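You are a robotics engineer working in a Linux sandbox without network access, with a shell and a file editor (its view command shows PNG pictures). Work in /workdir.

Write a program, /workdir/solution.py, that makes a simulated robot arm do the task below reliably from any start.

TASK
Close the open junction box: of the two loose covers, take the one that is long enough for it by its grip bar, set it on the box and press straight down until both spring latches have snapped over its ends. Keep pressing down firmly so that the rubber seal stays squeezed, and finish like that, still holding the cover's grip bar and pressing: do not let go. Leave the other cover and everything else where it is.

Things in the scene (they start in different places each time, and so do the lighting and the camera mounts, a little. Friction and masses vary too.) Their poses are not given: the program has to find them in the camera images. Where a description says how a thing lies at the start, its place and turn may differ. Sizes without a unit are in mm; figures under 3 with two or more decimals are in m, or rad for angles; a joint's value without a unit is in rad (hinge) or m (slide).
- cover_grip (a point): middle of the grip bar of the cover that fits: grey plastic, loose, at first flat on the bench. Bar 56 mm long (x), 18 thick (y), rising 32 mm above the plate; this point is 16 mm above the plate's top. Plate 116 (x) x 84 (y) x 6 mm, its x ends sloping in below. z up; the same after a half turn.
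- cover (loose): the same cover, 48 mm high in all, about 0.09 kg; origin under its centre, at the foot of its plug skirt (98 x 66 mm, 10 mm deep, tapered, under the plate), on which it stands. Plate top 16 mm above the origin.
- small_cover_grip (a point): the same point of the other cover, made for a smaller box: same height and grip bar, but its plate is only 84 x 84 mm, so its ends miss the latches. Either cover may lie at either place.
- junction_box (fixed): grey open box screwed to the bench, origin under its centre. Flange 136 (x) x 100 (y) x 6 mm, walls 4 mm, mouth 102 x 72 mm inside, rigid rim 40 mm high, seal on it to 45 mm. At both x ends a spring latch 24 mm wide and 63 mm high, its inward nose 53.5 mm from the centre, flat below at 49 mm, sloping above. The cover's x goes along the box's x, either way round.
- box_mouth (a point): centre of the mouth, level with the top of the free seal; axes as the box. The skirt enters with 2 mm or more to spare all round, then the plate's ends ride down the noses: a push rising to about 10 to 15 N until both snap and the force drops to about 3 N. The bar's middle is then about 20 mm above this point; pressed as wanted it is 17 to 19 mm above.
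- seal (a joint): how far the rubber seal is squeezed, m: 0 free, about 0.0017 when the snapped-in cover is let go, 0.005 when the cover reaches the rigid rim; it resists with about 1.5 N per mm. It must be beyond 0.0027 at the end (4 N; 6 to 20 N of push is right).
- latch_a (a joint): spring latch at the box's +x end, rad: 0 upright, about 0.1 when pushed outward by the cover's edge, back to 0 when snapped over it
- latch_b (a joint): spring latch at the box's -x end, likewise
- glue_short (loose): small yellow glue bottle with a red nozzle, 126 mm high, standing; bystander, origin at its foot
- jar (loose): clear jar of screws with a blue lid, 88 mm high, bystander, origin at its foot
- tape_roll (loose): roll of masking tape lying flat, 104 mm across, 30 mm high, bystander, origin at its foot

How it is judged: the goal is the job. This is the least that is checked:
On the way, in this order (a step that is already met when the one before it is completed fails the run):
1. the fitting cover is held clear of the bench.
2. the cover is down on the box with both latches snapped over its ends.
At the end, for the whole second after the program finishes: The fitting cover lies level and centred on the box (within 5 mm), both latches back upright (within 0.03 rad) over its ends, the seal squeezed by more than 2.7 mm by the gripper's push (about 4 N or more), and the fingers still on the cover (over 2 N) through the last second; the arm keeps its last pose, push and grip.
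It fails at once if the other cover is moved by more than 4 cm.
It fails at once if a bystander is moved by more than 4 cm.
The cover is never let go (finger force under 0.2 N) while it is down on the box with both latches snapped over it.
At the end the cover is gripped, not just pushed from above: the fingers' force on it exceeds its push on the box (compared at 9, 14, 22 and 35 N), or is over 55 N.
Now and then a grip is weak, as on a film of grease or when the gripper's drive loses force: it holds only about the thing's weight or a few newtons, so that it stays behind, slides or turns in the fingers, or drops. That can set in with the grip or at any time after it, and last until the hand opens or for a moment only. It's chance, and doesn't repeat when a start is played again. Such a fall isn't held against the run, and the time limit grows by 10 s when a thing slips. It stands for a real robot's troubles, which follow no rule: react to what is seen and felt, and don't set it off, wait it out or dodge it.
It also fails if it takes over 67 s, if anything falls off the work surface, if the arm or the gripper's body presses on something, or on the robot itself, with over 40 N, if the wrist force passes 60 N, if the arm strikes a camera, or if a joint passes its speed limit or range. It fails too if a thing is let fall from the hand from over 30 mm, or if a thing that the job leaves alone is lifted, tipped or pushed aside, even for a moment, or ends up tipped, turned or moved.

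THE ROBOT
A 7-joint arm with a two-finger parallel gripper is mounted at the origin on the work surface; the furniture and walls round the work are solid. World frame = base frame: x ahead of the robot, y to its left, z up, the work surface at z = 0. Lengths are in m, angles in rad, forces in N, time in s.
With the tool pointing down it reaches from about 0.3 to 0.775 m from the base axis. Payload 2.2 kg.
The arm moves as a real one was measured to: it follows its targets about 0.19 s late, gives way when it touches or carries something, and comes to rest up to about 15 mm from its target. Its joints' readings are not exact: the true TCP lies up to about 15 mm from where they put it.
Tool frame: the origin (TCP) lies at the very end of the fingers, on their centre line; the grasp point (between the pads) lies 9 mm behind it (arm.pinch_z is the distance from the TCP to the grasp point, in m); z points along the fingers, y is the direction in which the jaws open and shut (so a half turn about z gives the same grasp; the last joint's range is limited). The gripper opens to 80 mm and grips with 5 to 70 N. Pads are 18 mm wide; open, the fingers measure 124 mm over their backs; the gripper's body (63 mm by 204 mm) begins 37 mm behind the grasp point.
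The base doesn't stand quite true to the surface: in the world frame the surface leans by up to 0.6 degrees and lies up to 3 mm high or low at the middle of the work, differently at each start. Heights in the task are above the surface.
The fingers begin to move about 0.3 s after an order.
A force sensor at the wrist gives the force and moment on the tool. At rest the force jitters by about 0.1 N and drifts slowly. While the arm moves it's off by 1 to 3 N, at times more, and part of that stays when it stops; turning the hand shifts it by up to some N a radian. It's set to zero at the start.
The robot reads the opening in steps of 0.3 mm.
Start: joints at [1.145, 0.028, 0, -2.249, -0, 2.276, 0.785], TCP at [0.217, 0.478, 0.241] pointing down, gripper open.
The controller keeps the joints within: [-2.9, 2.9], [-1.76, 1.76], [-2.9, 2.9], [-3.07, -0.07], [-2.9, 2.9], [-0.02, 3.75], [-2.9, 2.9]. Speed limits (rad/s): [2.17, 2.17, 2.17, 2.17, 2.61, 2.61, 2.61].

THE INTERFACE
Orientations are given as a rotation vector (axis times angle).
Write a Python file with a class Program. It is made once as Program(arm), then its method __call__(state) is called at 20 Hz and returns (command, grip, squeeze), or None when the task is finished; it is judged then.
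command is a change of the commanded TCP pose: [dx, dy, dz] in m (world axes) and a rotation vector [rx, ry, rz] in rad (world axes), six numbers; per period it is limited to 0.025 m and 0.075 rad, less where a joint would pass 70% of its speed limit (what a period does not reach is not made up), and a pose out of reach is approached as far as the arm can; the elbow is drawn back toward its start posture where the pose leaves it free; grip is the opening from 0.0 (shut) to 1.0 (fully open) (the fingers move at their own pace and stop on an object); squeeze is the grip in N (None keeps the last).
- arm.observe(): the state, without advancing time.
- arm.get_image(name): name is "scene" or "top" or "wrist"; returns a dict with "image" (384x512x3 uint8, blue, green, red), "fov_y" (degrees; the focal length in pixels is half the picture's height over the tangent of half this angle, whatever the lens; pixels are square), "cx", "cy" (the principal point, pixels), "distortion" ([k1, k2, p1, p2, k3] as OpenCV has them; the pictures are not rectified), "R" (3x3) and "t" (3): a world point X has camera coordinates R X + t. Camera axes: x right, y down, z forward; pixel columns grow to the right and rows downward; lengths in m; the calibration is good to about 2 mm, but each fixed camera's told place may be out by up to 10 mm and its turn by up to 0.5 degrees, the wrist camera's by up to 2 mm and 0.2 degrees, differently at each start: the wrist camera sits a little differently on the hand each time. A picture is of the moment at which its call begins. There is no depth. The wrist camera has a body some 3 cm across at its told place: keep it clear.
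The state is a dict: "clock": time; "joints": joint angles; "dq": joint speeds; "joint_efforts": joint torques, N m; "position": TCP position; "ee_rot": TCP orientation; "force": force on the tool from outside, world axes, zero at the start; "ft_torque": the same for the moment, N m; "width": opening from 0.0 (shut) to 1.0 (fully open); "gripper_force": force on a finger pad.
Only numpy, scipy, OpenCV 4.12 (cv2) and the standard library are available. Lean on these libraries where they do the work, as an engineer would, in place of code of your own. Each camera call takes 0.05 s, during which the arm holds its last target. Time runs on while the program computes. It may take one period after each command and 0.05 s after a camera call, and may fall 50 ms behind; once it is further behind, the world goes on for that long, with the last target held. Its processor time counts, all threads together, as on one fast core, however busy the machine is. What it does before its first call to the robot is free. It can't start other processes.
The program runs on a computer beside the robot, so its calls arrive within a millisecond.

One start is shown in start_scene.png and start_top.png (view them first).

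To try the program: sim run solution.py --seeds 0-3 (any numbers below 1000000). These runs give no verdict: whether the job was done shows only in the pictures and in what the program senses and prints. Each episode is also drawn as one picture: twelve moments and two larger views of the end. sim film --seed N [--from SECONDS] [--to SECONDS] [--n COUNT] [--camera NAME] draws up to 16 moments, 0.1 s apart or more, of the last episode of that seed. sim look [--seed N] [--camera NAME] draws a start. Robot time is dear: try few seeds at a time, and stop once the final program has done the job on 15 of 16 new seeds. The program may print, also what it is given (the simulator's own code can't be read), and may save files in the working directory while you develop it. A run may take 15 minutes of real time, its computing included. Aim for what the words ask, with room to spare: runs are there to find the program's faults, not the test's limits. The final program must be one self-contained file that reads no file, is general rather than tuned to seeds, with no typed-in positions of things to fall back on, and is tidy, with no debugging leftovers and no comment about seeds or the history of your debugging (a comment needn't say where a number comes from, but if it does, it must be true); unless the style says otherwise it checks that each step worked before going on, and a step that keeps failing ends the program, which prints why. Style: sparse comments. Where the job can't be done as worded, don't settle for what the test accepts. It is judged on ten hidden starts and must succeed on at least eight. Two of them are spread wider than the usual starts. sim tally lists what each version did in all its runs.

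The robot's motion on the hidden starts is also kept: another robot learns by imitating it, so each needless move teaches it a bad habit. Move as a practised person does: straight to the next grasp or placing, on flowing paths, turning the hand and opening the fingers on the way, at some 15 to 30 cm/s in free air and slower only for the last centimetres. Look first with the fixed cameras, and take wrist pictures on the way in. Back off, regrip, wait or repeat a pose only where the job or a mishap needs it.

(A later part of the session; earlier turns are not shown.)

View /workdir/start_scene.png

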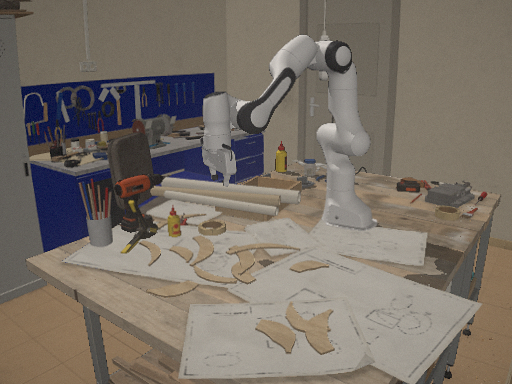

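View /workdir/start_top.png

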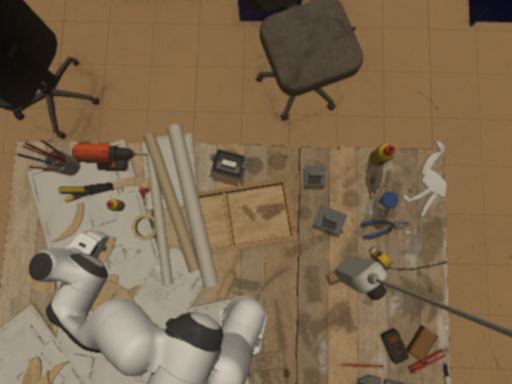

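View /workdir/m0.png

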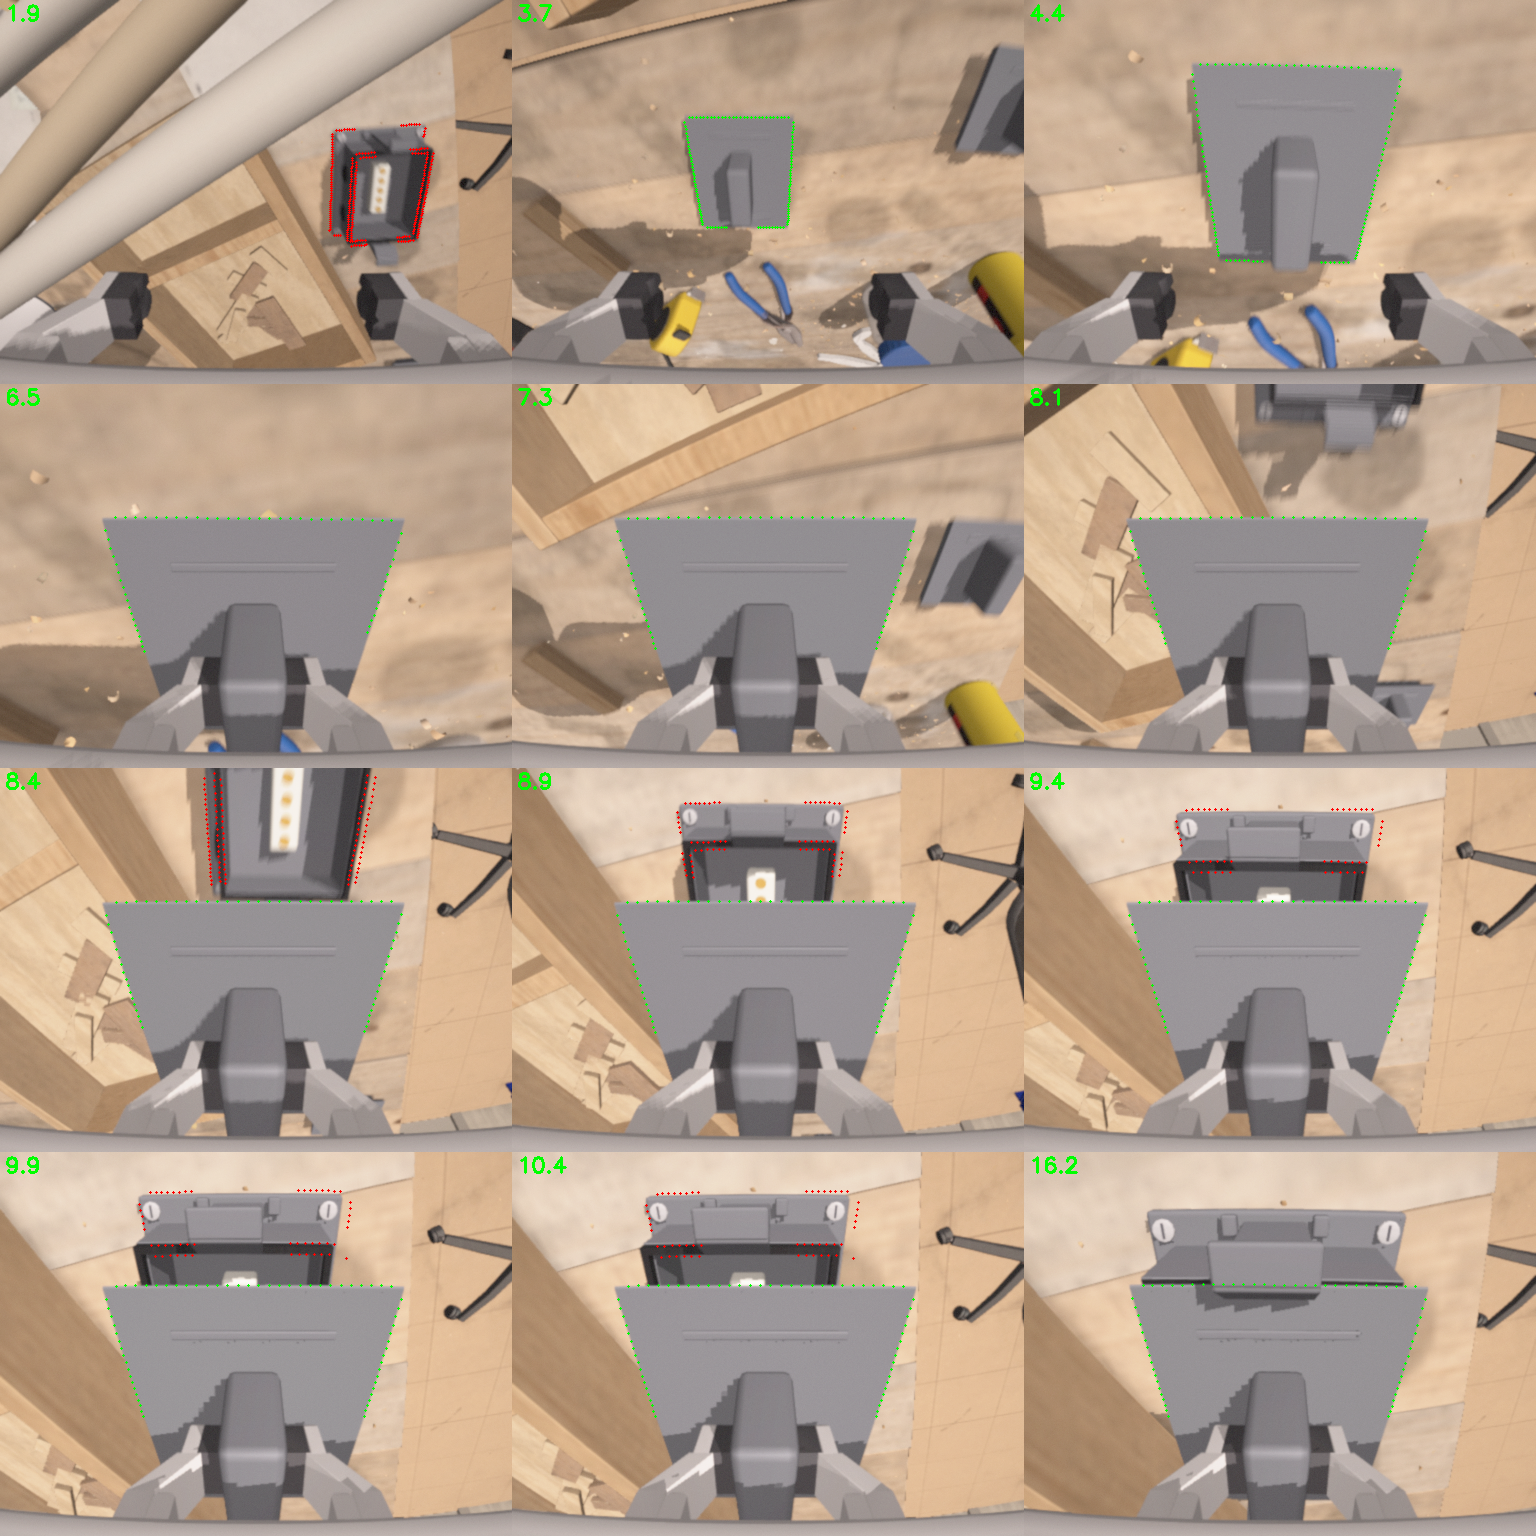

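```bash
cd /workdir; python3 an.py 12 f; python3 an.py 12 l 8.4 30 4;python3 an.py 12 f 7.5 30 >/dev/null
```

View /workdir/m0.png

```text
2.05 box  q0.82 v0.99                                          [595.2 116.5   9.1] 80.9
3.20 cov  q0.98 v1.00                                          [ 588.9 -272.5   15.3] 75.1
3.55 cov  q0.98 v1.00                                          [ 586.4 -272.8   13.1] 75.1
3.85 cov  q0.98 v1.00                                          [ 584.8 -272.4   11.3] 75.0
4.15 cov  q0.91 v1.00                                          [ 585.7 -270.9   10.8] 74.9
5.85 held q0.93 v0.52 [-1.8 -0.5 23.1] [-0.1  0.   0.4]
6.25 held q0.96 v0.53 [-1.7 -0.5 22.6] [-0.1 -0.7  0.5]
6.65 held q1.00 v0.53 [-1.6 -0.3 22.4] [-0.1 -1.2  0.3]
7.10 held q0.97 v0.52 [-1.7 -0.2 22.4] [-0.1 -1.3 -0.1]
7.50 held q0.93 v0.52 [-1.5 -0.3 22.1] [-0.1 -1.5  0.1]
7.75 held q0.96 v0.52 [-1.6 -0.3 22. ] [-0.1 -1.6  0.1]
7.75 box  q0.00 v0.43                                          [591.6 117.    8.2] 80.9
8.00 held q0.96 v0.52 [-1.5 -0.3 22. ] [-0.1 -1.6  0.1]
8.00 box  q0.56 v0.46                                          [592.6 116.7   8.9] 81.2
8.25 held q0.93 v0.52 [-1.4 -0.3 22.1] [-0.1 -1.5  0.1]
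8.25 box  q0.83 v0.25                                          [593.  117.7   8.7] 81.3
8.50 held q0.97 v0.52 [-1.8 -0.2 22. ] [-0.1 -1.6 -0. ]
8.50 cov  q0.50 v0.10                                          [593.1 118.4   8.6] 81.3
8.75 held q0.96 v0.52 [-1.7 -0.1 22.2] [-0.1 -1.4 -0.2]
8.75 cov  q0.67 v0.10                                          [593.  119.    8.6] 81.3
9.00 held q1.00 v0.52 [-1.8 -0.1 22.1] [-0.1 -1.4 -0.1]
9.00 cov  q0.50 v0.10                                          [592.8 119.4   8.4] 81.4
14.55 held q0.75 v0.52 [-1.6  0.  21.9] [-0.1 -1.6 -0. ]
8.40 carry/travel err [-9.3  3.  23.4] rel [  1.1   9.5 104.6] [ 0.1 -0.1 -0.1] F [-0.4  0.5 -0.7] M [-0.2  0.4  0. ] w17.6 g60
8.65 carry/travel err [-8.2  5.  13.5] rel [ 3.6  8.8 83.9] [0.2 0.  0. ] F [-0.3 -0.1 -1.5] M [-0.9  0.2  0.1] w17.6 g60
8.90 carry/settle err [-4.4  0.7  3.1] rel [-0.4  4.4 69.1] [ 0.2 -0.1 -0.3] F [-0.6 -0.2 -1.3] M [-1.1 -0.1 -0.1] w17.6 g60
9.15 carry/settle err [-1.1 -0.3 -2.8] rel [-0.4  1.1 63.2] [ 0.2 -0.  -0.5] F [-0.  -0.1 -1.2] M [-0.9  0.1  0. ] w17.6 g60
9.35 press        err [0.8 0.5 3.7] rel [ 0.6 -0.7 63.7] [-0.  -0.  -0.4] F [-0.1  0.  -0.9] M [-0.7  0.1  0.1] w17.6 g60
9.55 press        err [0.8 0.6 7.8] rel [ 0.7 -0.8 61.8] [-0.1  0.1 -0.3] F [-0.  -0.3 -0.8] M [-0.7  0.1  0.1] w17.6 g60
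9.75 press        err [0.5 0.4 7.7] rel [ 0.4 -0.5 55.7] [-0.1  0.1 -0.4] F [-0.1  0.1 -0.9] M [-0.8  0.1  0.1] w17.6 g60
9.95 press        err [-0.  0.  6.] rel [-0.  0. 48.] [-0.   0.2 -0.4] F [-0.5 -0.1 -0.8] M [-0.8  0.  -0. ] w17.6 g60
10.15 press        err [0.1 0.9 6.1] rel [ 0.9 -0.  42.1] [-0.1  0.1 -0.3] F [-0.3  1.4  0. ] M [ 1.5 -0.2  0. ] w17.6 g60
10.35 press        err [0.9 1.9 7.6] rel [ 2.  -0.8 39.4] [-0.3  0.1 -0. ] F [-0.9  1.1  3. ] M [1.3 1.9 0.2] w17.6 g60
10.55 press        err [1.5 1.8 9.4] rel [ 2.  -1.4 38.8] [-0.4  0.1  0.1] F [-0.9  1.   4.4] M [1.5 2.3 0.2] w17.6 g60
10.75 press        err [ 1.9  1.7 11.3] rel [ 2.  -1.8 38.3] [-0.5  0.1  0.1] F [-1.3  0.7  5.7] M [1.6 2.9 0.4] w17.6 g60
10.95 press        err [ 2.   1.7 13.5] rel [ 2.  -1.9 38.1] [-0.5  0.1  0.2] F [-2.   0.9  7.1] M [1.8 4.3 0.4] w17.6 g60
11.15 press        err [ 2.   1.7 15.6] rel [ 1.9 -1.9 37.8] [-0.5  0.2  0.2] F [-2.9  0.8  8.1] M [1.7 5.9 0.4] w17.6 g60
11.35 press        err [ 2.   1.8 17.7] rel [ 2.  -1.9 37.5] [-0.6  0.2  0.2] F [-3.4  0.6  9.8] M [1.8 7.2 0.4] w17.6 g60
11.55 press        err [ 1.9  1.8 19.8] rel [ 2.  -1.9 37.1] [-0.6  0.3  0.3] F [-3.8  0.7 11. ] M [1.9 8.5 0.3] w17.6 g60
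11.75 press        err [ 1.9  1.9 21.8] rel [ 2.  -1.8 36.8] [-0.6  0.3  0.3] F [-4.7  0.5 12.5] M [1.5 9.8 0.2] w17.6 g60
11.95 press        err [ 1.9  1.9 23.7] rel [ 2.1 -1.8 36.3] [-0.6  0.3  0.3] F [-5.2  0.6 13.4] M [ 1.6 11.1  0.2] w17.6 g60
12.15 press        err [ 1.8  2.  25.7] rel [ 2.1 -1.7 35.8] [-0.6  0.4  0.3] F [-5.5  0.3 15. ] M [ 1.6 12.3  0.1] w17.6 g60
12.35 press        err [ 1.8  2.  27.5] rel [ 2.1 -1.7 35.3] [-0.6  0.4  0.3] F [-6.   0.4 15.7] M [ 1.7 13.5 -0. ] w17.6 g60
12.55 press        err [ 0.8  0.7 23.4] rel [ 0.6 -0.9 28.8] [-0.5  0.5  0.4] F [-4.8  1.8  9.3] M [1.  7.3 0.6] w17.6 g60
12.75 press        err [ 0.8  0.8 25.2] rel [ 0.7 -0.8 28.2] [-0.5  0.5  0.4] F [-12.   -0.8  19.5] M [-3.3 22.4 -0.6] w17.6 g60
12.95 press        err [ 0.7  0.8 27.6] rel [ 0.7 -0.8 28.2] [-0.5  0.5  0.4] F [-12.   -0.8  19.8] M [-3.  22.3 -0.7] w17.6 g60
13.15 press        err [ 0.7  0.8 27.2] rel [ 0.7 -0.8 28.1] [-0.5  0.6  0.4] F [-11.9  -0.6  20.3] M [-2.7 22.  -0.8] w17.6 g60
13.35 press        err [ 0.7  0.8 25.8] rel [ 0.7 -0.8 28.1] [-0.6  0.6  0.4] F [-12.2  -0.6  20.7] M [-2.7 22.5 -1. ] w17.6 g60
13.55 press        err [ 0.7  0.8 24.3] rel [ 0.7 -0.8 28.1] [-0.6  0.6  0.4] F [-12.4  -0.7  21.1] M [-2.7 22.7 -1. ] w17.6 g60
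13.75 press        err [ 0.7  0.8 22.9] rel [ 0.6 -0.8 28.1] [-0.6  0.6  0.4] F [-11.9  -0.4  20.6] M [-2.5 22.3 -1.1] w17.6 g60
13.95 press        err [ 0.7  0.8 21.6] rel [ 0.6 -0.8 28.2] [-0.6  0.6  0.4] F [-11.7  -0.6  19.7] M [-2.2 21.6 -1.1] w17.6 g60
14.15 press        err [ 0.7  0.8 20.5] rel [ 0.6 -0.8 28.2] [-0.6  0.6  0.4] F [-11.2  -0.5  18.8] M [-2.  21.  -1.2] w17.6 g60
14.35 press        err [ 0.8  0.8 19.4] rel [ 0.6 -0.8 28.2] [-0.6  0.6  0.4] F [-11.   -0.4  18.2] M [-1.9 20.4 -1.3] w17.6 g60
14.55              err [ 0.8  0.8 18.7] rel [ 0.4 -1.  28.5] [-0.6  0.8  0.4] F [-10.8  -0.4  17.3] M [-1.8 19.7 -1.3] w17.6 g60
```

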